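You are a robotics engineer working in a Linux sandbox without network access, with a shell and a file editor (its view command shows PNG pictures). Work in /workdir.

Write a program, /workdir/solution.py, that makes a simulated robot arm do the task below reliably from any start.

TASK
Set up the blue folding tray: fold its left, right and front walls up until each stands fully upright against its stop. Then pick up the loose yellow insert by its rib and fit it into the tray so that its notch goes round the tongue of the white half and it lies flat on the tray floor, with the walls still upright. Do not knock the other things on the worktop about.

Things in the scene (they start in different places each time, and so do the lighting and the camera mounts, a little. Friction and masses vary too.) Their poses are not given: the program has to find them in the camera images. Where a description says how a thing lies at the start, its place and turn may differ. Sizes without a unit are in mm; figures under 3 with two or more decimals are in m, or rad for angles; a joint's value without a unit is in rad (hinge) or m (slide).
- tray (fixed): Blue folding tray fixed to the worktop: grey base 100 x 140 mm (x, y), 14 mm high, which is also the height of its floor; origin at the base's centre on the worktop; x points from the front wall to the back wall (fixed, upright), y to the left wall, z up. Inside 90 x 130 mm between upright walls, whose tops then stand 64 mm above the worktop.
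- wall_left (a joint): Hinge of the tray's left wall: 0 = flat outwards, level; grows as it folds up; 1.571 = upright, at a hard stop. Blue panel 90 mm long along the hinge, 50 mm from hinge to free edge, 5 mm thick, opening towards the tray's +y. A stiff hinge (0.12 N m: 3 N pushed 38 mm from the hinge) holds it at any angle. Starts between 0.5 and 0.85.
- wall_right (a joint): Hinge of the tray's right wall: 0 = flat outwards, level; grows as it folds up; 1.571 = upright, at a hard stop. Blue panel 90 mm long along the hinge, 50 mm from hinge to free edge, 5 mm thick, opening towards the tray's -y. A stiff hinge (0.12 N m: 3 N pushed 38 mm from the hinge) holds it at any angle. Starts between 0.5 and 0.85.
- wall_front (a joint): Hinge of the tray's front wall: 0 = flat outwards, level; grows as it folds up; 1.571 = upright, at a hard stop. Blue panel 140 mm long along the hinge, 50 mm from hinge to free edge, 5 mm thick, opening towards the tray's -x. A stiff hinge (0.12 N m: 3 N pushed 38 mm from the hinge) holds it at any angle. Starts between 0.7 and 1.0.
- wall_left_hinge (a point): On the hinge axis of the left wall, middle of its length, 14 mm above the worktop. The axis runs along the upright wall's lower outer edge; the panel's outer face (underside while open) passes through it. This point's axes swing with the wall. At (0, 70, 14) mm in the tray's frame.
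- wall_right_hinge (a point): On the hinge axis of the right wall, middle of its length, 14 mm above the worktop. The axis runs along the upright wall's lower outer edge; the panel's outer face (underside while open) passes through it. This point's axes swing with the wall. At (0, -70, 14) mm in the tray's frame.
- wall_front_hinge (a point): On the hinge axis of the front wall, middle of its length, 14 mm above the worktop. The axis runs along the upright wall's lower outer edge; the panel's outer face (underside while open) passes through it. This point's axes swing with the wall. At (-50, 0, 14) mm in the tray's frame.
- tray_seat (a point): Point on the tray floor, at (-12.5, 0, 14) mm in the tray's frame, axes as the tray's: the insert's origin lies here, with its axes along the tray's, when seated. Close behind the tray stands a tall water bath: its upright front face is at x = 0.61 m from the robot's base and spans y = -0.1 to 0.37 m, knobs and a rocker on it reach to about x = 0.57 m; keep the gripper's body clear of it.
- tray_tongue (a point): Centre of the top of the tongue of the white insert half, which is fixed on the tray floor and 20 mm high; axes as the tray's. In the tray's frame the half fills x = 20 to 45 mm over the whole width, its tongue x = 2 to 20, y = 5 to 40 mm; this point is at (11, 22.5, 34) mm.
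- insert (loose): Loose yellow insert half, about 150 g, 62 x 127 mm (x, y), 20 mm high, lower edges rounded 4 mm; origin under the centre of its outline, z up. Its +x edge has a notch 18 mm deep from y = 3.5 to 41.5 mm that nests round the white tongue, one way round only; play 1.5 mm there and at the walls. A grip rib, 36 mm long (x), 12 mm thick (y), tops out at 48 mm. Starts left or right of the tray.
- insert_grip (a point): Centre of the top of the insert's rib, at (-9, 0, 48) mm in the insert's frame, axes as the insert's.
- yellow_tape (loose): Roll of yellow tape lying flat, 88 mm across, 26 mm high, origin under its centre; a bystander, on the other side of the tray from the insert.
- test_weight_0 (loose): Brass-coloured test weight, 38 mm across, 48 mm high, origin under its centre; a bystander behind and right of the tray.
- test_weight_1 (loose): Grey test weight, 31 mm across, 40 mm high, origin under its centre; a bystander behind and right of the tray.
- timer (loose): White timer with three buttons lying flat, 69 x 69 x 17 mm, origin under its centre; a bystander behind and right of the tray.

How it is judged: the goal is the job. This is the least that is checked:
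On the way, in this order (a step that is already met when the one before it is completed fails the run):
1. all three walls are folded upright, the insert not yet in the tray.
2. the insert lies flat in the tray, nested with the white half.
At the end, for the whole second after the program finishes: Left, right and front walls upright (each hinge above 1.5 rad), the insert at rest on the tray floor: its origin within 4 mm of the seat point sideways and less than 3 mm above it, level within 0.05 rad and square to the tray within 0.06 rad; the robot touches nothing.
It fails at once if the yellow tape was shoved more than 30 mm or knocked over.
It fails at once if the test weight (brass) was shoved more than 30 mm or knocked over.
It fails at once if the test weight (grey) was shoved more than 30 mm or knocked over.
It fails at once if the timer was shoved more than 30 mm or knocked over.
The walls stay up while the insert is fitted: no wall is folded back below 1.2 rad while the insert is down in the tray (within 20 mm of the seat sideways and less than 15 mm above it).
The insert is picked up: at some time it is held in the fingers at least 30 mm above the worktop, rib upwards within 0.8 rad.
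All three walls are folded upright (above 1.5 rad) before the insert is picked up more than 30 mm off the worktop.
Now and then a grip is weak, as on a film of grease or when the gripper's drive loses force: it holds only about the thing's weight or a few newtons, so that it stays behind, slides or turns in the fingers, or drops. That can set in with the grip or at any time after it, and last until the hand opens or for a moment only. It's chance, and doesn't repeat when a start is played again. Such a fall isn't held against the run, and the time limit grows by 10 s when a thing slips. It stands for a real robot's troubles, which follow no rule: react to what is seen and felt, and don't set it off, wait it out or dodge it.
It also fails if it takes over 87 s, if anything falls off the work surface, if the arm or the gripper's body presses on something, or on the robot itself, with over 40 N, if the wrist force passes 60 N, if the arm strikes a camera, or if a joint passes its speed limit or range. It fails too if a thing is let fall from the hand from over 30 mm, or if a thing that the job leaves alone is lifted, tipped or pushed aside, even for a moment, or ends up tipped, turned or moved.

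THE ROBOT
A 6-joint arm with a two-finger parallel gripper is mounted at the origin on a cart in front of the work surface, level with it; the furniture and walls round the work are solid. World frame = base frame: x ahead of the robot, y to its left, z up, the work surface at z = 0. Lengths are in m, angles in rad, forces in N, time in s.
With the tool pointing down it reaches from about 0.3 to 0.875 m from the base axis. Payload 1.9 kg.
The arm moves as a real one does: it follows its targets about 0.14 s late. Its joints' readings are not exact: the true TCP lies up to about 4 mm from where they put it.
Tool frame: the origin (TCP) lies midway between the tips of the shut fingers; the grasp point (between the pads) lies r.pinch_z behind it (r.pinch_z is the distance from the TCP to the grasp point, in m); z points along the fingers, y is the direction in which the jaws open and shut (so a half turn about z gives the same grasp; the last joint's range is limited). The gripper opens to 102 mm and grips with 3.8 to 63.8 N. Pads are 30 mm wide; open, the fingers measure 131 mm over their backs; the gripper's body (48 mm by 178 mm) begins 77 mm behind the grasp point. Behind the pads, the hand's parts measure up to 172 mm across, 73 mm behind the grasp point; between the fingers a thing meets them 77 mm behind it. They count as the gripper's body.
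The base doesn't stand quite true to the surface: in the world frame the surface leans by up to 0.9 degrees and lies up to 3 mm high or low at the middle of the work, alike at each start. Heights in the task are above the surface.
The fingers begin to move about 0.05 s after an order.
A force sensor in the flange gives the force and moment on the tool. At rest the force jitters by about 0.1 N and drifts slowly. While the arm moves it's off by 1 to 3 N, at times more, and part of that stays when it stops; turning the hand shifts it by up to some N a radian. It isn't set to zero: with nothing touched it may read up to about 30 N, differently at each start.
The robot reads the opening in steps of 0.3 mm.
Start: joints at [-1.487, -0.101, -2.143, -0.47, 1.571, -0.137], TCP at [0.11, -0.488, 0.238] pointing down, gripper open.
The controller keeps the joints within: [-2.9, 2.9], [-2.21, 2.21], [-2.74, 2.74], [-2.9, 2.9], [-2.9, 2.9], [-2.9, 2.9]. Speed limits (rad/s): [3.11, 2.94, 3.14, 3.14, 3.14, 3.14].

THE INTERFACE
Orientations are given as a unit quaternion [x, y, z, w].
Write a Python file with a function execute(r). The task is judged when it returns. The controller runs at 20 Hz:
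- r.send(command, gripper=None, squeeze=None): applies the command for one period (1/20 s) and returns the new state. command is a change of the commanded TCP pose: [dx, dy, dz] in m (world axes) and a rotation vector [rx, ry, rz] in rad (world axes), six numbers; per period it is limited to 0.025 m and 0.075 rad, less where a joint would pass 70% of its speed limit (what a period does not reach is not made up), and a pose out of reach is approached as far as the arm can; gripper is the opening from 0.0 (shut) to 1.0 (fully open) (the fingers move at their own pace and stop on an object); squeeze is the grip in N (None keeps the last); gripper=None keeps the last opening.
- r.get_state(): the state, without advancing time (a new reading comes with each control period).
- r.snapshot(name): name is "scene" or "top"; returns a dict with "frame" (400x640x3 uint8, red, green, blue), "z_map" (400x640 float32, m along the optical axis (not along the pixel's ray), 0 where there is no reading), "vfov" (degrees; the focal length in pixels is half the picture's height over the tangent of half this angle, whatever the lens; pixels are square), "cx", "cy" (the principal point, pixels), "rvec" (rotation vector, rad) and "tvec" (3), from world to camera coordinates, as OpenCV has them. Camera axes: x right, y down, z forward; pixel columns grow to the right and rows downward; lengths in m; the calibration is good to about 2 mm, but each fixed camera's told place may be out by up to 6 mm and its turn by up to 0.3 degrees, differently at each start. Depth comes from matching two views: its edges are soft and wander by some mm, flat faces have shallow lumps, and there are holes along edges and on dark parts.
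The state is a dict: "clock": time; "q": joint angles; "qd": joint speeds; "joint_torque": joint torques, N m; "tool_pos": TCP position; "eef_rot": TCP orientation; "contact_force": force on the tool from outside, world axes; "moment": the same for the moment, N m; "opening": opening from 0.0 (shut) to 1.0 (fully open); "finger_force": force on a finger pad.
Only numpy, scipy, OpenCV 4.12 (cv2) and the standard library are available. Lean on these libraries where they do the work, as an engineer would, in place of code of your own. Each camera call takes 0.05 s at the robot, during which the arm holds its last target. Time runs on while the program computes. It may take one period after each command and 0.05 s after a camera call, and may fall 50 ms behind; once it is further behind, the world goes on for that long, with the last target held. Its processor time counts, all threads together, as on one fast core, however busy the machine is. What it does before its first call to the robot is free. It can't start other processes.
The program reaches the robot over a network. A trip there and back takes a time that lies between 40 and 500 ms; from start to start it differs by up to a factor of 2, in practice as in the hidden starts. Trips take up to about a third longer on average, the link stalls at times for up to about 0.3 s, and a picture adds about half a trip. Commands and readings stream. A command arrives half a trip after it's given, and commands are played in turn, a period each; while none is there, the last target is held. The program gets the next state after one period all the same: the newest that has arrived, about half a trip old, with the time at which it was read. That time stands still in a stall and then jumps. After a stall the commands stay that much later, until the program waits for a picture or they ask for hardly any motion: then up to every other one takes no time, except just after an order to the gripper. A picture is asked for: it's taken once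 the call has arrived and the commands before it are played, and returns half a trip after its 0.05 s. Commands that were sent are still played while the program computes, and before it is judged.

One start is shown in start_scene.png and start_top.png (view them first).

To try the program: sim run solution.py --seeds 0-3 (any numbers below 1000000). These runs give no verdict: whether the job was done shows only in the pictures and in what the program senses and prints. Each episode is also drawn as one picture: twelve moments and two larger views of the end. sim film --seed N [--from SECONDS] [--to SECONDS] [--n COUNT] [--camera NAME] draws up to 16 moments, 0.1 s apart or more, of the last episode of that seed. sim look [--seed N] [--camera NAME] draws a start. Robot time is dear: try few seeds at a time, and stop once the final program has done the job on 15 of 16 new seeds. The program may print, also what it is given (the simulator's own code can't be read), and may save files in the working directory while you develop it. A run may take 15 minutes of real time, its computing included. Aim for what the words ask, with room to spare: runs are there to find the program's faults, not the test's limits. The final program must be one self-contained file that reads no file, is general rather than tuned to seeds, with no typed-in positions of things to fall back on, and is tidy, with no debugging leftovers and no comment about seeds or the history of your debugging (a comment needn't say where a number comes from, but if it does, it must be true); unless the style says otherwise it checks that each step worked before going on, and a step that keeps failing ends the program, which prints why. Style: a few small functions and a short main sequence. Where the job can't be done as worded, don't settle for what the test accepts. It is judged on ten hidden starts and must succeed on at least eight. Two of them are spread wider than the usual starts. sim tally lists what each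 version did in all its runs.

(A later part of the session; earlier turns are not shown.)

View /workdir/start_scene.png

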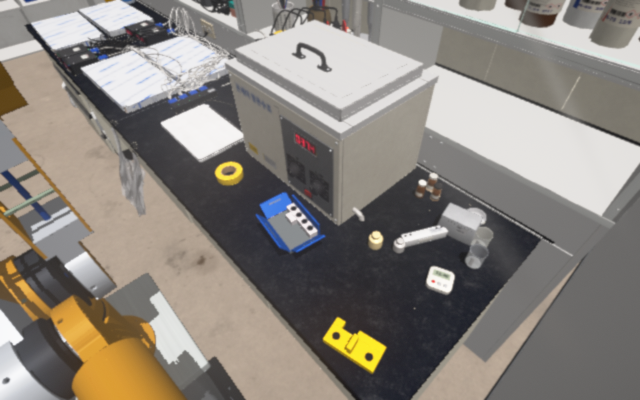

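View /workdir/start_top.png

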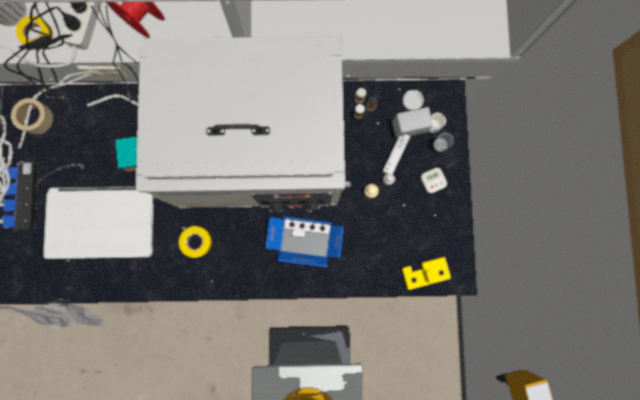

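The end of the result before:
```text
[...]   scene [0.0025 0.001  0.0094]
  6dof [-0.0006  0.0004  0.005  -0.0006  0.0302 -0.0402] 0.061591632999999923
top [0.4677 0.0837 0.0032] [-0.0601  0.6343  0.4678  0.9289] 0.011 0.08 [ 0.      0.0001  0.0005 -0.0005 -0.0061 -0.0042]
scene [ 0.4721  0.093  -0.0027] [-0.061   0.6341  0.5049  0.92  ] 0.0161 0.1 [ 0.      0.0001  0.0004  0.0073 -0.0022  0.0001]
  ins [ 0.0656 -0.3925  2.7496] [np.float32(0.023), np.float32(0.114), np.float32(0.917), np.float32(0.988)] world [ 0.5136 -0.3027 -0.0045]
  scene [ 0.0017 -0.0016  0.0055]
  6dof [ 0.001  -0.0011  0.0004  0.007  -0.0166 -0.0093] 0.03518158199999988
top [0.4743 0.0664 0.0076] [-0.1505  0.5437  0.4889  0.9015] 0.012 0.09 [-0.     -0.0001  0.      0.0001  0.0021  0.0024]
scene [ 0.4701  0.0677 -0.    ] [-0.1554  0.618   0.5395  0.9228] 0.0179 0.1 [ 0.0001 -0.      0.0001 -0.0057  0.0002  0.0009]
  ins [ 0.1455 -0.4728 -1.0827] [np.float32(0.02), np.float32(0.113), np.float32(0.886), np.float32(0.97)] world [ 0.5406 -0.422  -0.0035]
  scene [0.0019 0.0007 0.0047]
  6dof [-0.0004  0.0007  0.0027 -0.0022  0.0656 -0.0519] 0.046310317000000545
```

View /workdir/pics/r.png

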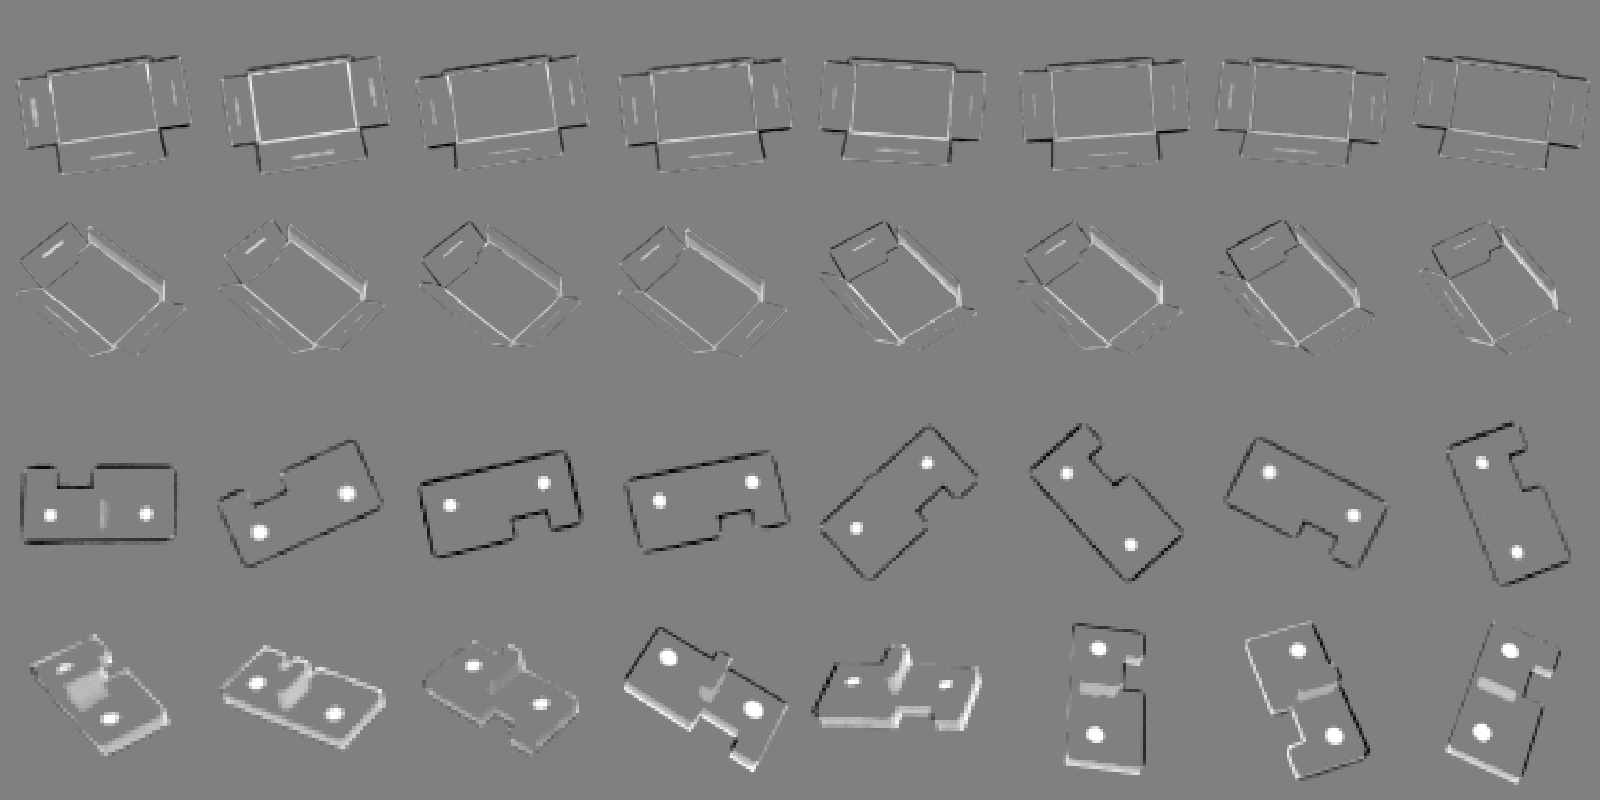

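```bash
cd /workdir; cat vis.py > e1.py; cat >> e1.py <<'E'

import pickle
LOG=[]
class Arm:
    def __init__(self, r, frame):
        self.r, self.frame = r, frame
        self.state = r.get_state()
        self.cmd = self.measured()
    def measured(self):
        T = np.linalg.inv(self.frame)
        R = Rot.from_matrix(T[:3,:3]) * Rot.from_quat(self.state["eef_rot"]) * Rot.from_rotvec([np.pi,0,0])
        return np.r_[apply(T, self.state["tool_pos"]), R.as_euler("ZYX")]
    def force(self): return self.state["contact_force"] @ self.frame[:3,:3]
    def step(self, p, **kw):
        a, b = (self.frame @ pose(q[:3], *q[3:]) for q in (self.cmd, p))
        self.state = self.r.send(np.r_[b[:3,3]-a[:3,3], Rot.from_matrix(b[:3,:3]@a[:3,:3].T).as_rotvec()], **kw)
        self.cmd = np.array(p)
        LOG.append(np.r_[self.state['clock'], self.cmd, self.measured(), self.force(), self.state['opening'], self.state['finger_force'], self.state['q'],self.state['moment']])
    def move(self, p, v=.25, **kw):
        a=self.cmd; d=np.array(p)-a
        n=int(20*max(np.linalg.norm(d[:3])/v, np.linalg.norm(d[3:])/.8, np.sqrt(np.linalg.norm(d[:3])*4)))+1
        for i in range(1,n+1): self.step(a+d*(1-np.cos(np.pi*i/n))/2, **kw)
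    def wait(self,n,**kw):
        for i in range(n): self.step(self.cmd,**kw)
def execute(r):
    fits=[locate_tray(r.snapshot(n)) for n in CAMERAS]
    T=pose(np.mean([f[0][:3,3] for f in fits],0)); T[:3,:3]=Rot.from_matrix([f[0][:3,:3] for f in fits]).mean().as_matrix()
    arm=Arm(r,T); shots=[]
    for name in ('right','front','left'):
        th=fits[1][1][3+list(HINGES).index(name)]; out,reach,_=HINGES[name]
        P=lambda d,z: np.r_[out*(reach+.015+d)+Z*z,0,0,0]
        d0=.05*np.cos(th)+.01; z0=.014+.05*np.sin(th)-.011
        arm.move(P(d0,.09),gripper=0.); arm.move(P(d0,z0)); arm.wait(8)
        shots.append(r.snapshot('scene'))
        f0=arm.force(); d=d0; print(name,th,len(LOG))
        while d>-.015:
            d-=.0015 if d>.012 else .0004
            arm.step(P(d,np.interp(d,[.015,d0-.012],[.05,z0])))
            if np.linalg.norm(arm.force()-f0)>15: break
        arm.wait(4); print(len(LOG),arm.force()-f0,arm.measured())
        arm.move(P(.015,.05)); arm.move(P(.015,.09))
    arm.move([-.03,-.25,.12,0,0,0],gripper=.4); arm.wait(6)
    shots+=[r.snapshot(n) for n in CAMERAS]
    pickle.dump((np.array(LOG),shots,T),open('data/e1.pkl','wb'))
E
sim run e1.py --seeds 3; ls pics; python3 -c "
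import pickle,numpy as np,cv2
np.set_printoptions(precision=1,suppress=True,linewidth=200,threshold=100000)
L,S,T=pickle.load(open('data/e1.pkl','rb'))
for i,l in enumerate(L[:290]):
  if i%2==0: print(i,'%.2f'%l[0],l[1:4]*1e3,(l[7:10]-l[1:4])*1e3,(l[10:13]-l[4:7])*1e3,l[13:16]-L[0,13:16],'%.2f %.1f'%(l[16],l[17]))
cv2.imwrite('pics/s.png',np.vstack([np.hstack([cv2.resize(s['frame'][100:320,190:400,::-1],None,fx=2560/420/3,fy=2560/420/3,interpolation=2)[:400,:426] for s in S[:3]]+[np.zeros((400,2,3),'u1')]),np.hstack([s['frame'][...,::-1] for s in S[3:]])]))
"
```

```text
seed 3: ran (22.0 s)
  peaks (forces smoothed over 0.04 s; joint_speed as a share of its limit): {'wrist_N': 38.45, 'joint_speed': 0.27}
  printed:
    right 0.7443575814243997 60
    135 [ 10.54210466 -18.61019287 -13.21391288] [-0.00027691 -0.08040168  0.05052606 -0.0019089  -0.00015677 -0.00410404]
    front 0.7397824718970032 184
    202 [-12.83246053   1.71375423  14.49733534] [-0.09440198 -0.00053874  0.04125414 -0.00058735  0.00219219 -0.00259093]
    left 0.7705245691991515 249
    331 [-8.63528756 18.59341952 15.75355242] [ 4.82565138e-05  7.92470349e-02  5.02004861e-02  2.11143368e-03
     -2.02373549e-03  5.94610723e-03]
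seed 3 drawn, picture: /workdir/pics/film_9_3.png
1 run
all_scene.png
all_top.png
film_9_3.png
h.png
i.png
r.png
z.png
0 0.45 [-456.5 -325.8  238.4] [-0.6 -0.3  0.2] [-2. -0. -0.] [0. 0. 0.] 1.00 0.0
2 0.55 [-451.4 -323.7  236.7] [-5.7 -2.4  1.9] [-18.5   0.    0.2] [ 0.6 -0.1  0.2] 1.00 0.0
4 0.65 [-441.3 -319.4  233.5] [-15.7  -6.7   5.2] [-50.7  -0.1   0.4] [-0.3 -0.1  0. ] 0.88 0.0
6 0.75 [-426.5 -313.1  228.6] [-28.1 -12.4   9.5] [-89.5  -1.2   0.5] [-0.4 -0.5 -0.4] 0.61 0.0
8 0.84 [-407.3 -304.9  222.4] [-40.6 -17.6  13.4] [-129.9   -1.2    1. ] [-0.8  0.2 -0.9] 0.34 0.0
10 0.95 [-384.  -295.   214.8] [-50.3 -21.7  16.6] [-162.    -1.3    1.2] [-0.5 -0.3 -0.5] 0.06 0.0
12 1.05 [-357.3 -283.7  206.2] [-59.8 -25.8  20. ] [-193.3   -1.7    1.4] [-0.8  0.1 -1.7] 0.01 0.0
14 1.13 [-327.7 -271.1  196.5] [-72.7 -31.4  24.3] [-235.7   -1.8    1.7] [-0.4  0.2 -1. ] 0.00 0.0
16 1.24 [-295.9 -257.6  186.2] [-79.5 -34.5  27.2] [-257.4   -3.4    1.5] [-0.7  0.4  1.3] 0.00 0.0
18 1.35 [-262.6 -243.4  175.4] [-83.  -36.3  28.9] [-269.3   -4.4    1.2] [-1.6 -0.9  1.1] 0.00 0.0
20 1.44 [-228.6 -228.9  164.3] [-89.3 -39.   31.1] [-289.7   -4.6    1.4] [-0.1 -0.1  0.4] 0.00 0.0
22 1.55 [-194.5 -214.5  153.2] [-88.3 -38.7  30.9] [-286.8   -4.5    1.2] [-1.1 -1.4 -0.7] 0.00 0.0
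24 1.64 [-161.2 -200.3  142.4] [-90.8 -39.7  31.7] [-295.    -4.4    1.3] [-2.1  0.2 -0. ] 0.00 0.0
26 1.75 [-129.4 -186.8  132.1] [-86.2 -36.6  29.1] [-278.4   -2.1    2. ] [-1.  -0.6  0.6] 0.00 0.0
28 1.85 [ -99.8 -174.2  122.4] [-82.1 -34.5  27.6] [-264.7   -1.4    2.2] [-1.9 -1.3 -0.2] 0.00 0.0
30 1.94 [ -73.1 -162.9  113.8] [-78.9 -32.9  26.3] [-253.8   -0.8    2.4] [-0.9 -2.  -0.6] 0.00 0.0
32 2.04 [ -49.9 -153.   106.2] [-71.1 -29.3  23.5] [-228.3   -0.2    2.6] [-3.4 -0.2 -0.2] 0.00 0.0
34 2.14 [ -30.6 -144.8  100. ] [-61.7 -24.9  20.2] [-197.6    0.3    2.7] [-3.1 -0.1 -0.1] 0.00 0.0
36 2.23 [ -15.8 -138.5   95.1] [-55.  -21.8  17.7] [-175.6    0.6    2.8] [-1.8  0.4 -0.2] 0.00 0.0
38 2.35 [  -5.7 -134.2   91.9] [-37.4 -14.   11.7] [-118.5    0.9    2.7] [-1.6  1.1 -0.7] 0.00 0.0
40 2.44 [  -0.6 -132.    90.2] [-26.3  -9.    7.9] [-82.3   1.    2.5] [-2.7 -0.7 -0.4] 0.00 0.0
42 2.54 [   0.  -131.8   88.7] [-13.5  -3.6   5. ] [-41.2   0.9   2.1] [-2.8 -0.  -0.2] 0.00 0.0
44 2.64 [   0.  -131.8   79.1] [-4.9 -0.7 12.2] [-14.5   0.3   1.2] [-1.8  0.5 -1.3] 0.00 0.0
46 2.75 [   0.  -131.8   63.4] [-1.  -0.1 26.8] [-3.1 -1.3 -0.2] [-2.8  0.  -0.9] 0.00 0.0
48 2.84 [   0.  -131.8   47.8] [ 0.5 -1.1 40. ] [-1.3 -5.1 -3.4] [-2.4 -0.2  1. ] 0.00 0.0
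50 2.93 [   0.  -131.8   38.2] [ 1.6 -1.8 40.7] [-0.7 -7.3 -5.1] [-2.6 -0.   0.1] 0.00 0.0
52 3.04 [   0.  -131.8   36.9] [ 0.8 -1.2 24. ] [-0.4 -3.9 -2.4] [-3.2 -0.6 -0.2] 0.00 0.0
54 3.14 [   0.  -131.8   36.9] [-0.2 -0.2  8.4] [-0.2  0.4  0.9] [-3.2  0.1 -1. ] 0.00 0.0
56 3.24 [   0.  -131.8   36.9] [-1.   0.4  0.2] [-0.2  2.9  2.9] [-2.9 -0.5 -1.4] 0.00 0.0
58 3.33 [   0.  -131.8   36.9] [-0.4  0.  -0. ] [-0.2  0.6  1.1] [-3.  -0.4 -0.4] 0.00 0.0
60 3.67 [   0.  -130.3   36.9] [ 0.3 -2.1  1.3] [-0.3 -2.4 -1.2] [-3.  -0.3 -0.8] 0.00 0.0
62 3.79 [   0.  -127.3   36.9] [ 0.2 -5.   1.2] [-0.2 -2.2 -1.2] [-2.8 -0.3 -0.7] 0.00 0.0
64 3.88 [   0.  -124.3   36.9] [ 0.2 -7.8  1.1] [-0.2 -2.3 -1.1] [-3.  -0.5 -0.6] 0.00 0.0
66 3.99 [   0.  -121.3   36.9] [-0.3 -7.8 -0.1] [-0.7 -0.6  0.2] [-2.3 -0.3 -0.8] 0.00 0.0
68 4.08 [   0.  -118.3   37.9] [-0.4 -8.1 -1.3] [-0.3 -0.1  0.5] [-3.4 -0.2 -0.2] 0.00 0.0
70 4.18 [   0.  -115.3   39.9] [-0.1 -7.7 -2.9] [ 0.2 -0.6 -0. ] [-2.4 -0.  -1.1] 0.00 0.0
72 4.28 [   0.  -112.3   41.9] [-0.1 -7.7 -4.5] [ 0.2 -0.5  0.1] [-2.8 -0.  -0.7] 0.00 0.0
74 4.39 [   0.  -109.3   43.8] [ 0.2 -7.7 -4.4] [ 0.2 -1.9 -1. ] [-3.6 -0.7 -0.5] 0.00 0.0
76 4.47 [   0.  -106.3   45.8] [ 0.3 -9.  -4.6] [ 0.  -2.2 -2. ] [-2.6 -2.8 -1.5] 0.00 1.3
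78 4.58 [   0.  -103.3   47.8] [ 0.4 -9.  -4. ] [-0.5 -2.6 -2.7] [-2.9 -4.4  0.2] 0.00 2.0
80 4.69 [   0.  -100.3   49.8] [ 0.4 -9.  -3.7] [-0.6 -2.8 -3. ] [-3.2 -5.1  1.6] 0.00 2.5
82 4.78 [  0.  -97.3  50. ] [ 0.4 -9.2 -2. ] [-0.5 -2.8 -3.1] [-3.6 -5.4  1.9] 0.00 2.5
84 4.88 [  0.  -95.4  50. ] [ 0.4 -8.1 -0.3] [-0.4 -2.6 -2.7] [-2.6 -4.3  2.1] 0.00 2.3
86 4.97 [  0.  -94.6  50. ] [ 0.5 -6.1  1.1] [-0.3 -2.8 -2.9] [-4.5 -5.4  4.5] 0.00 2.8
88 5.09 [  0.  -93.8  50. ] [ 0.6 -3.6  1.4] [ 0.1 -2.4 -2.1] [-1.9 -5.4  4.5] 0.00 2.4
90 5.17 [  0. -93.  50.] [ 0.4 -2.8  1.1] [ 0.4 -1.7 -1. ] [-1.7 -4.7  3.3] 0.00 2.2
92 5.28 [  0.  -92.2  50. ] [ 0.2 -2.3  0.6] [ 0.3 -1.  -0.1] [-1.2 -3.9  2.6] 0.00 2.0
94 5.38 [  0.  -91.4  50. ] [ 0.  -2.3  0.3] [ 0.1 -0.7  0.2] [-1.4 -4.   2.8] 0.00 1.9
96 5.48 [  0.  -90.6  50. ] [-0.1 -2.3  0.2] [ 0.  -0.6  0.2] [-1.5 -4.2  3.2] 0.00 1.9
98 5.59 [  0.  -89.8  50. ] [-0.1 -2.2  0.2] [-0.1 -0.6  0.2] [-1.5 -3.8  2.9] 0.00 1.8
100 5.68 [  0. -89.  50.] [-0.1 -2.2  0.2] [ 0.  -0.7  0.2] [-1.8 -3.8  3. ] 0.00 1.8
102 5.79 [  0.  -88.2  50. ] [-0.1 -2.2  0.2] [ 0.  -0.6  0.2] [-1.7 -3.7  3. ] 0.00 1.7
104 5.89 [  0.  -87.4  50. ] [-0.2 -2.2  0.2] [-0.  -0.6  0.2] [-2.1 -3.2  2.7] 0.00 1.7
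106 5.97 [  0.  -86.6  50. ] [-0.1 -2.4  0.2] [ 0.  -0.6  0.2] [-2.  -3.3  2.6] 0.00 1.6
108 6.08 [  0.  -85.8  50. ] [-0.1 -2.2  0.2] [ 0.  -0.6  0.2] [-2.4 -3.   2.3] 0.00 1.6
110 6.18 [  0. -85.  50.] [-0.1 -2.2  0.2] [ 0.1 -0.7  0.1] [-2.2 -3.   2.9] 0.00 1.5
112 6.29 [  0.  -84.2  50. ] [-0.1 -2.2  0.2] [ 0.  -0.7  0.1] [-2.4 -3.   3. ] 0.00 1.5
114 6.39 [  0.  -83.4  50. ] [-0.1 -2.2  0.3] [ 0.1 -0.8  0. ] [-2.5 -2.8  2.6] 0.00 1.5
116 6.48 [  0.  -82.6  50. ] [-0.1 -2.3  0.3] [-0.  -0.8  0. ] [-2.8 -2.8  3. ] 0.00 1.4
118 6.58 [  0.  -81.8  50. ] [-0.1 -2.3  0.3] [ 0.1 -0.8  0. ] [-2.8 -2.5  3.1] 0.00 1.4
120 6.67 [  0. -81.  50.] [-0.1 -2.3  0.3] [ 0.  -0.8 -0. ] [-2.7 -2.6  3.1] 0.00 1.4
122 6.78 [  0.  -80.2  50. ] [-0.1 -2.3  0.3] [ 0.1 -0.8 -0.1] [-2.7 -2.8  2.8] 0.00 1.4
124 6.89 [  0.  -79.4  50. ] [-0.  -2.2  0.3] [ 0.1 -0.9  0. ] [-3.  -2.8  2.5] 0.00 1.3
126 6.99 [  0.  -78.6  50. ] [-0.  -2.2  0.3] [ 0.  -0.9 -0. ] [-3.1 -3.   2.5] 0.00 1.3
128 7.09 [  0.  -77.8  50. ] [-0.1 -2.8  0.4] [-0.4 -0.7 -1.3] [ 0.3 -9.7 -3.3] 0.00 4.5
130 7.19 [  0. -77.  50.] [-0.2 -3.5  0.5] [-1.1 -0.5 -2.5] [  2.9 -13.4  -7.6] 0.00 6.4
132 7.29 [  0. -77.  50.] [-0.3 -3.4  0.5] [-1.8 -0.2 -3.7] [  6.1 -18.1 -12.7] 0.00 8.6
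134 7.32 [  0. -77.  50.] [-0.3 -3.4  0.5] [-1.9 -0.2 -4.1] [  7.2 -18.9 -14. ] 0.00 9.1
136 7.49 [  0.  -81.3  50. ] [-0.4  1.   0.6] [-2.8  0.2 -5.7] [ 10.2 -23.6 -18.6] 0.00 11.2
138 7.59 [  0. -91.  50.] [-0.4 10.7  0.6] [-2.8  0.1 -5.7] [ 10.2 -23.7 -18.8] 0.00 11.3
140 7.67 [  0.  -98.9  50. ] [-0.3 18.4  0.6] [-1.4 -0.3 -5. ] [  3.5 -13.4 -10.6] 0.00 6.4
142 7.79 [   0.  -100.    51.5] [ 0.1 16.1 -1.4] [ 2.6 -1.4  2.2] [-3.4  0.5 -0.8] 0.00 0.0
144 7.89 [   0.  -100.    62.3] [  0.3   7.1 -12. ] [ 1.7 -1.7  1.1] [-3.1 -0.5 -0. ] 0.00 0.0
146 7.99 [   0.  -100.    77.7] [ -0.4   1.6 -27.5] [-0.9  0.1  1.7] [-3.1  0.1 -0.8] 0.00 0.0
148 8.09 [   0.  -100.    88.5] [ -1.8   1.3 -34.4] [-0.7  5.1  4.9] [-2.8  0.1 -2. ] 0.00 0.0
150 8.18 [ -1.1 -99.   90. ] [ -0.2  -0.  -23.6] [-0.3  3.4  3.8] [-3.  -0.9 -1.4] 0.00 0.0
152 8.28 [ -9.4 -91.6  90. ] [ 9.6 -8.6 -8.7] [-0.3 -2.2 -0.2] [-3.5  1.   0.1] 0.00 0.0
154 8.39 [-24.9 -77.8  90. ] [ 25.7 -23.1   1.7] [-0.4 -7.  -4. ] [-2.5 -1.2  0.5] 0.00 0.0
156 8.48 [-45.  -59.8  90. ] [ 40.6 -37.    0.5] [-0.6 -2.1 -0.6] [-1.6 -0.8 -0.6] 0.00 0.0
158 8.59 [-66.9 -40.2  90. ] [ 48.5 -44.5  -2.4] [-1.   3.9  3.5] [-1.6 -0.6 -0.6] 0.00 0.0
160 8.68 [-87.1 -22.2  90. ] [ 52.9 -48.4  -2.3] [-0.9  4.2  3.7] [-1.8 -0.6 -0. ] 0.00 0.0
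162 8.78 [-102.5   -8.4   90. ] [ 48.1 -43.9  -1.6] [-0.7  3.6  3.2] [-3.2 -0.1 -0.6] 0.00 0.0
164 8.88 [-110.9   -1.    90. ] [ 37.3 -34.2  -1. ] [-0.4  3.2  2.7] [-3.5 -0.6 -0.5] 0.00 0.0
166 8.98 [-111.9    0.    88.7] [ 18.7 -17.4   0.8] [0.1 2.4 2.1] [-1.5 -1.  -0.8] 0.00 0.0
168 9.08 [-111.9    0.    79. ] [ 6.3 -6.2 11. ] [0.5 1.3 1.3] [-2.8  1.5 -0.9] 0.00 0.0
170 9.19 [-111.9    0.    63.4] [ 1.4 -1.5 27.1] [ 0.6 -1.9 -0.9] [-3.3  0.  -0.2] 0.00 0.0
172 9.29 [-111.9    0.    47.7] [ 2.  -1.7 38.9] [ 0.1 -6.8 -4. ] [-3.2 -0.   0.7] 0.00 0.0
174 9.37 [-111.9    0.    38. ] [ 1.9 -1.6 40.3] [ 0.1 -6.5 -3.8] [-3.3 -0.1  0. ] 0.00 0.0
176 9.49 [-111.9    0.    36.7] [ 0.8 -0.8 21.4] [ 0.1 -1.7 -0.7] [-2.5 -0.3  0.5] 0.00 0.0
178 9.59 [-111.9    0.    36.7] [-1.   0.5  5.8] [0.1 5.2 3.7] [-3.4 -0.2 -0.6] 0.00 0.0
180 9.69 [-111.9    0.    36.7] [-2.2  1.3 -2.2] [0.3 9.3 6.4] [-3.  -0.1 -1.1] 0.00 0.0
182 9.79 [-111.9    0.    36.7] [-0.9  0.4 -1.2] [0.1 3.4 2.5] [-3.   0.5 -0.6] 0.00 0.0
184 10.14 [-110.4    0.    36.7] [-1.  -0.5  1.3] [ 0.1 -2.8 -1.4] [-3.1  0.3 -0.2] 0.00 0.0
186 10.24 [-107.4    0.    36.7] [-4.1 -0.4  1. ] [ 0.1 -2.3 -1.1] [-2.5 -0.3 -0.5] 0.00 0.0
188 10.32 [-104.4    0.    36.7] [-7.2 -0.3  0.6] [-0.3 -1.5 -0.6] [-3.6  0.1 -0.8] 0.00 0.0
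190 10.44 [-101.4    0.    36.7] [-7.6 -0.5  0.5] [-1.  -1.7 -0.7] [-4.2  0.1 -1.1] 0.00 0.0
192 10.53 [-98.4   0.   37.7] [-7.8 -0.5 -0.5] [-0.5 -1.5 -0.7] [-2.9  0.4 -0.3] 0.00 0.0
194 10.65 [-95.4   0.   39.7] [-7.6 -0.2 -2.7] [-0.  -1.1 -0.3] [-3.5  0.2 -1.6] 0.00 0.0
196 10.75 [-92.4   0.   41.7] [-8.4 -0.2 -4.8] [-0.2  1.5 -0.5] [-13.2   0.2   5.6] 0.00 5.3
198 10.85 [-90.9   0.   42.7] [-8.5 -0.4 -5.2] [-0.8  5.2 -1.6] [-25.8   3.4  19.7] 0.00 11.6
200 10.94 [-90.9   0.   42.7] [-5.8 -0.5 -3.1] [-0.9  4.2 -2.3] [-29.1   6.6  26.8] 0.00 13.1
202 11.04 [-89.9   0.   43.4] [-2.9 -0.6 -1.1] [-0.3  0.3 -2.5] [-15.2   2.2  13.2] 0.00 6.2
204 11.08 [-83.8   0.   47.5] [-8.  -0.6 -4.6] [-0.  -0.9 -2.4] [-10.5   1.5   7.8] 0.00 4.2
206 11.23 [-80.   0.  50.] [-11.2  -0.6  -7. ] [-0.5  0.2 -1.8] [-11.6  -0.7   8.2] 0.00 4.2
208 11.34 [-80.    0.   55.9] [-10.   -0.6 -12.3] [-1.2  1.4 -1. ] [-10.6  -0.2   6.7] 0.00 3.8
210 11.45 [-80.   0.  70.] [ -5.3  -0.5 -23.5] [-1.2  2.4 -0.2] [-6.  -0.8 -2. ] 0.00 1.3
212 11.55 [-80.    0.   84.1] [ -1.8   0.1 -34.8] [0.3 2.1 1. ] [-4.7 -1.  -2.9] 0.00 1.0
214 11.65 [-80.   0.  90.] [ -1.8   1.1 -35.5] [0.5 5.6 4.3] [-2.6 -0.3 -2.3] 0.00 0.2
216 11.75 [-77.   5.  90.] [ -4.3  -4.2 -22.4] [0.3 4.3 3.7] [-2.1  0.1 -2.1] 0.00 0.0
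218 11.83 [-68.3  19.2  90. ] [-11.2 -19.3  -8.9] [ 0.3 -2.5 -0.3] [-2.8  0.1 -1.1] 0.00 0.0
220 11.95 [-55.3  40.4  90. ] [-22.3 -40.9   1.9] [-0.7 -9.1 -4.3] [-1.9 -0.1 -0.2] 0.00 0.0
222 12.04 [-40.   65.4  90. ] [-36.  -60.9   1.4] [-3.4 -4.5 -1.6] [-3.8 -1.  -0.8] 0.00 0.0
224 12.13 [-24.7  90.5  90. ] [-45.3 -74.1  -0.3] [-4.2  0.   0.6] [-2.6 -0.7 -0.6] 0.00 0.0
226 12.23 [-11.7 111.7  90. ] [-46.5 -75.8  -0.8] [-3.2  1.3  1. ] [-3.  -1.7 -0.2] 0.00 0.0
228 12.34 [ -3.  125.9  90. ] [-39.1 -63.8  -0.8] [-1.   1.3  1. ] [-3.4 -0.7 -0.1] 0.00 0.0
230 12.45 [  0.  130.9  90. ] [-26.  -41.8  -0.9] [1.7 1.5 0.9] [-1.9 -0.1 -1.3] 0.00 0.0
232 12.55 [  0.  130.9  85. ] [-13.4 -20.2   3.8] [4.1 1.9 1.1] [-2.7  0.3 -0.4] 0.00 0.0
234 12.64 [  0.  130.9  72. ] [-5.5 -6.4 16.5] [5.7 2.4 1.1] [-1.9 -0.2 -0.5] 0.00 0.0
236 12.74 [  0.  130.9  55.9] [-1.6 -0.1 32.4] [5.  2.  0.9] [-2.8  0.5 -0.5] 0.00 0.0
238 12.85 [  0.  130.9  42.8] [ 0.7 -0.2 42.6] [ 1.5 -4.3 -0.6] [-2.9 -0.1  0.2] 0.00 0.0
240 12.94 [  0.  130.9  37.8] [ 1.9 -0.6 37.9] [ 0.1 -6.9 -1.2] [-1.1  0.2  0.3] 0.00 0.0
242 13.05 [  0.  130.9  37.8] [ 0.6 -0.5 20. ] [-0.5 -1.7 -0. ] [-2.5  0.2 -0.7] 0.00 0.0
244 13.15 [  0.  130.9  37.8] [-1.1 -0.2  5.3] [-0.8  4.6  1.4] [-2.  -0.3 -1.7] 0.00 0.0
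246 13.25 [  0.  130.9  37.8] [-1.8 -0.1 -1.2] [-0.8  6.8  1.8] [-3.  -0.4 -1.4] 0.00 0.0
248 13.34 [  0.  130.9  37.8] [-0.6 -0.4 -0.3] [-0.9  1.5  0.7] [-3.2  0.1 -0.5] 0.00 0.0
250 13.69 [  0.  127.9  37.8] [0.6 2.4 1.4] [-0.8 -3.2 -0.4] [-2.7  0.1 -0.6] 0.00 0.0
252 13.78 [  0.  124.9  37.8] [0.5 5.4 1.2] [-0.8 -2.7 -0.4] [-3.  -0.1 -0.5] 0.00 0.0
254 13.88 [  0.  121.9  37.8] [0.2 7.8 0.8] [ 1.  -2.  -0.2] [-2.8  0.2 -0.9] 0.00 0.0
256 13.98 [  0.  118.9  37.8] [-0.2  8.   0.3] [ 1.1 -1.  -0.2] [-3.1  0.6 -0.6] 0.00 0.0
258 14.09 [  0.  115.9  39.8] [-0.4  7.5 -1.7] [ 0.2 -1.  -0.1] [-3.4  0.8 -1. ] 0.00 0.0
260 14.18 [  0.  112.9  41.7] [-0.1  7.7 -3.4] [-0.1 -1.7 -0.3] [-2.6  0.5 -0.6] 0.00 0.0
262 14.28 [  0.  109.9  43.6] [-0.5  7.5 -5.2] [-0.2  0.5  0.2] [-2.5  0.2 -1.3] 0.00 0.0
264 14.38 [  0.  106.9  45.6] [-0.5  7.8 -5.5] [-0.2  0.3  0.3] [-2.5  0.2 -0.8] 0.00 0.0
266 14.47 [  0.  103.9  47.5] [-0.1  7.8 -4.9] [-0.  -0.9  0.2] [-2.8  2.6 -2.4] 0.00 1.1
268 14.59 [  0.  100.9  49.4] [-0.1  7.7 -4.5] [ 0.5 -1.   0.9] [-4.   4.2 -0.5] 0.00 1.8
270 14.69 [ 0.  97.9 50. ] [-0.1  8.  -3.2] [ 0.5 -1.1  0.9] [-4.5  4.8 -0.3] 0.00 2.0
272 14.77 [ 0. 96. 50.] [-0.1  7.8 -1.9] [ 0.5 -1.   0.9] [-4.8  4.  -0.6] 0.00 1.8
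274 14.89 [ 0.  95.2 50. ] [-0.   4.6  0. ] [ 0.2 -1.2  0.2] [-6.2  4.5  1.8] 0.00 2.0
276 14.93 [ 0.  94.4 50. ] [0.1 4.1 0.4] [ 0.1 -1.8  0.1] [-6.2  4.5  2.9] 0.00 2.2
278 14.93 [ 0.  93.6 50. ] [0.1 4.9 0.4] [ 0.1 -1.8  0.1] [-6.2  4.5  2.9] 0.00 2.2
280 15.19 [ 0.  92.8 50. ] [0.6 2.3 1. ] [-0.1 -2.9 -0.3] [-4.2  4.   3.5] 0.00 2.1
282 15.29 [ 0. 92. 50.] [0.5 3.  1. ] [ 0.1 -2.8 -0.3] [-4.2  4.1  4.3] 0.00 2.2
284 15.38 [ 0.  91.2 50. ] [0.5 3.6 1. ] [ 0.6 -2.7 -0.3] [-3.3  4.1  3.8] 0.00 2.1
286 15.49 [ 0.  90.4 50. ] [0.5 3.5 0.9] [ 0.5 -2.6 -0.3] [-2.6  3.8  3.1] 0.00 2.0
288 15.58 [ 0.  89.6 50. ] [0.4 3.5 0.8] [ 0.2 -2.3 -0.3] [-2.   4.2  3. ] 0.00 2.0
```

View /workdir/pics/film_9_3.png

View /workdir/pics/s.png

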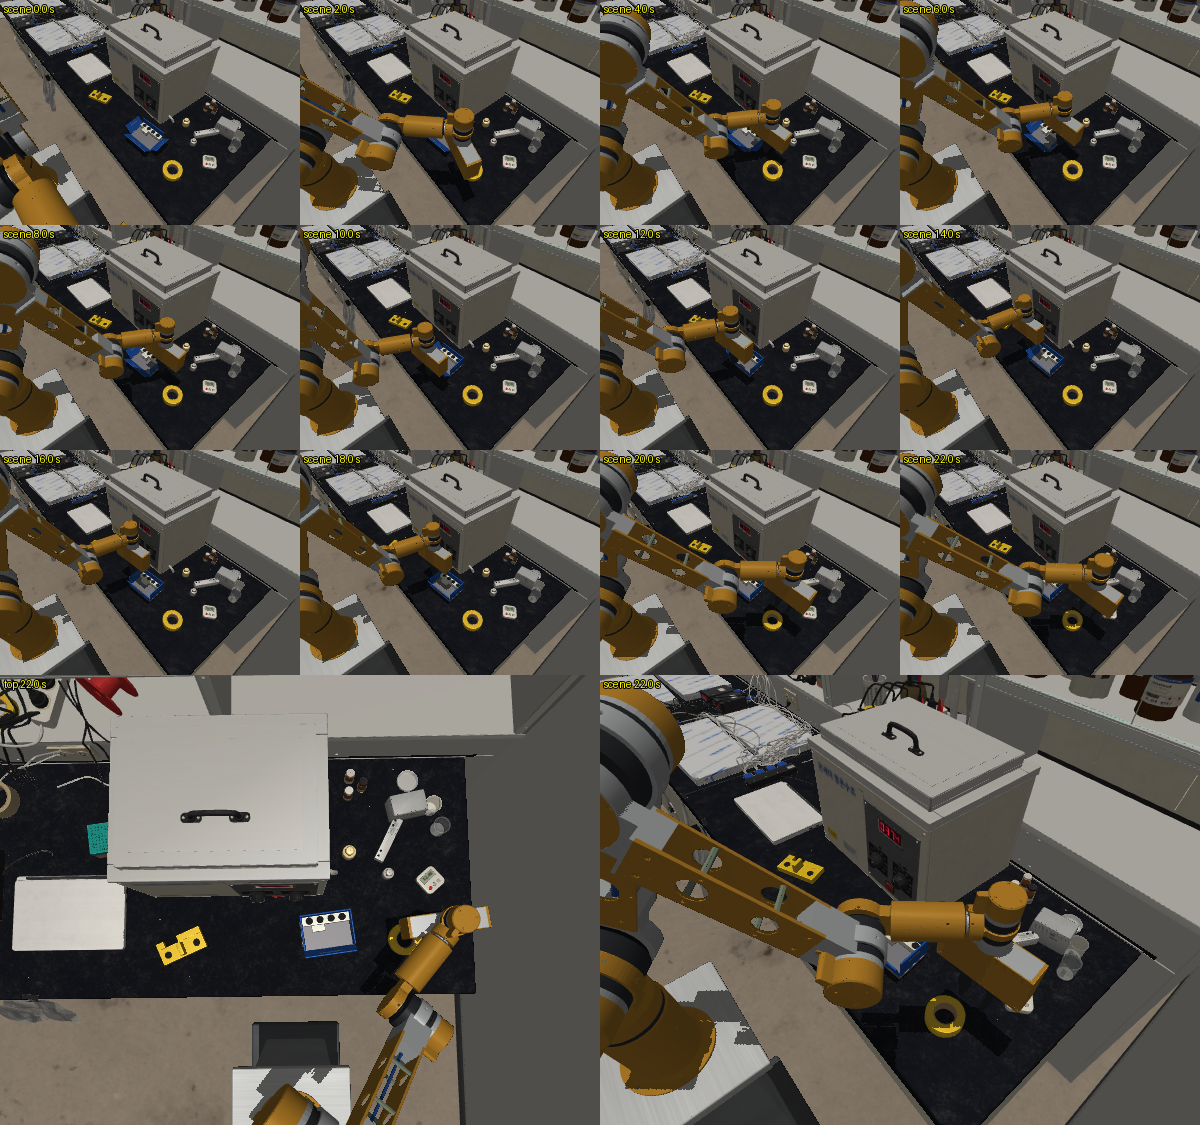

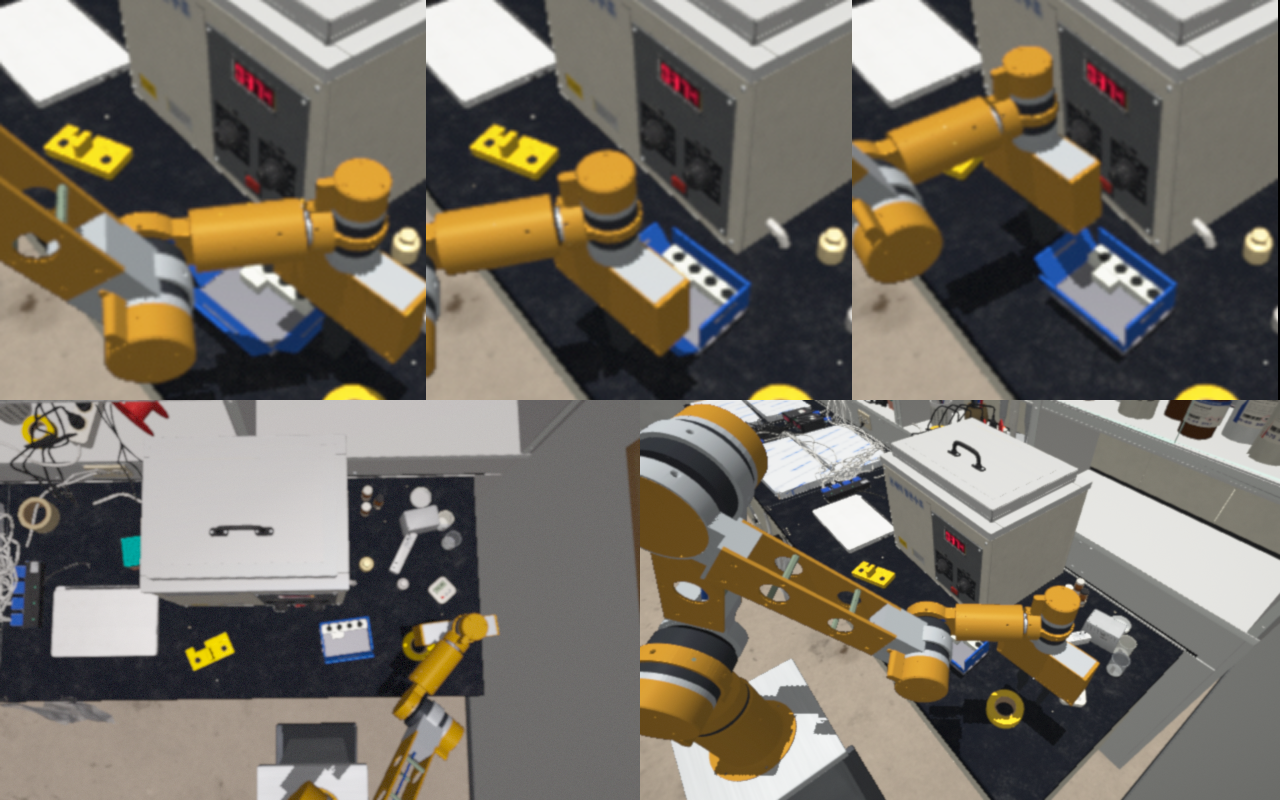

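```bash
cd /workdir; time sim look --seed 10 --camera top; for s in $(seq 11 49); do sim look --seed $s --camera top >/dev/null; done; ls pics | head -60; python3 -c "
import cv2,glob
f=sorted(glob.glob('pics/*top*'));print(f[:5],cv2.imread(f[3]).shape)"
```

```text
picture: /workdir/pics/look_1.png
all_scene.png
all_top.png
film_9_3.png
h.png
i.png
look_1.png
look_10.png
look_11.png
look_12.png
look_13.png
look_14.png
look_15.png
look_16.png
look_17.png
look_18.png
look_19.png
look_2.png
look_20.png
look_21.png
look_22.png
look_23.png
look_24.png
look_25.png
look_26.png
look_27.png
look_28.png
look_29.png
look_3.png
look_30.png
look_31.png
look_32.png
look_33.png
look_34.png
look_35.png
look_36.png
look_37.png
look_38.png
look_39.png
look_4.png
look_40.png
look_5.png
look_6.png
look_7.png
look_8.png
look_9.png
r.png
s.png
z.png

real	0m3.162s
user	0m0.028s
sys	0m0.014s
Traceback (most recent call last):
  File "<string>", line 3, in <module>
    f=sorted(glob.glob('pics/*top*'));print(f[:5],cv2.imread(f[3]).shape)
                                                             ~^^^
IndexError: list index out of range
```

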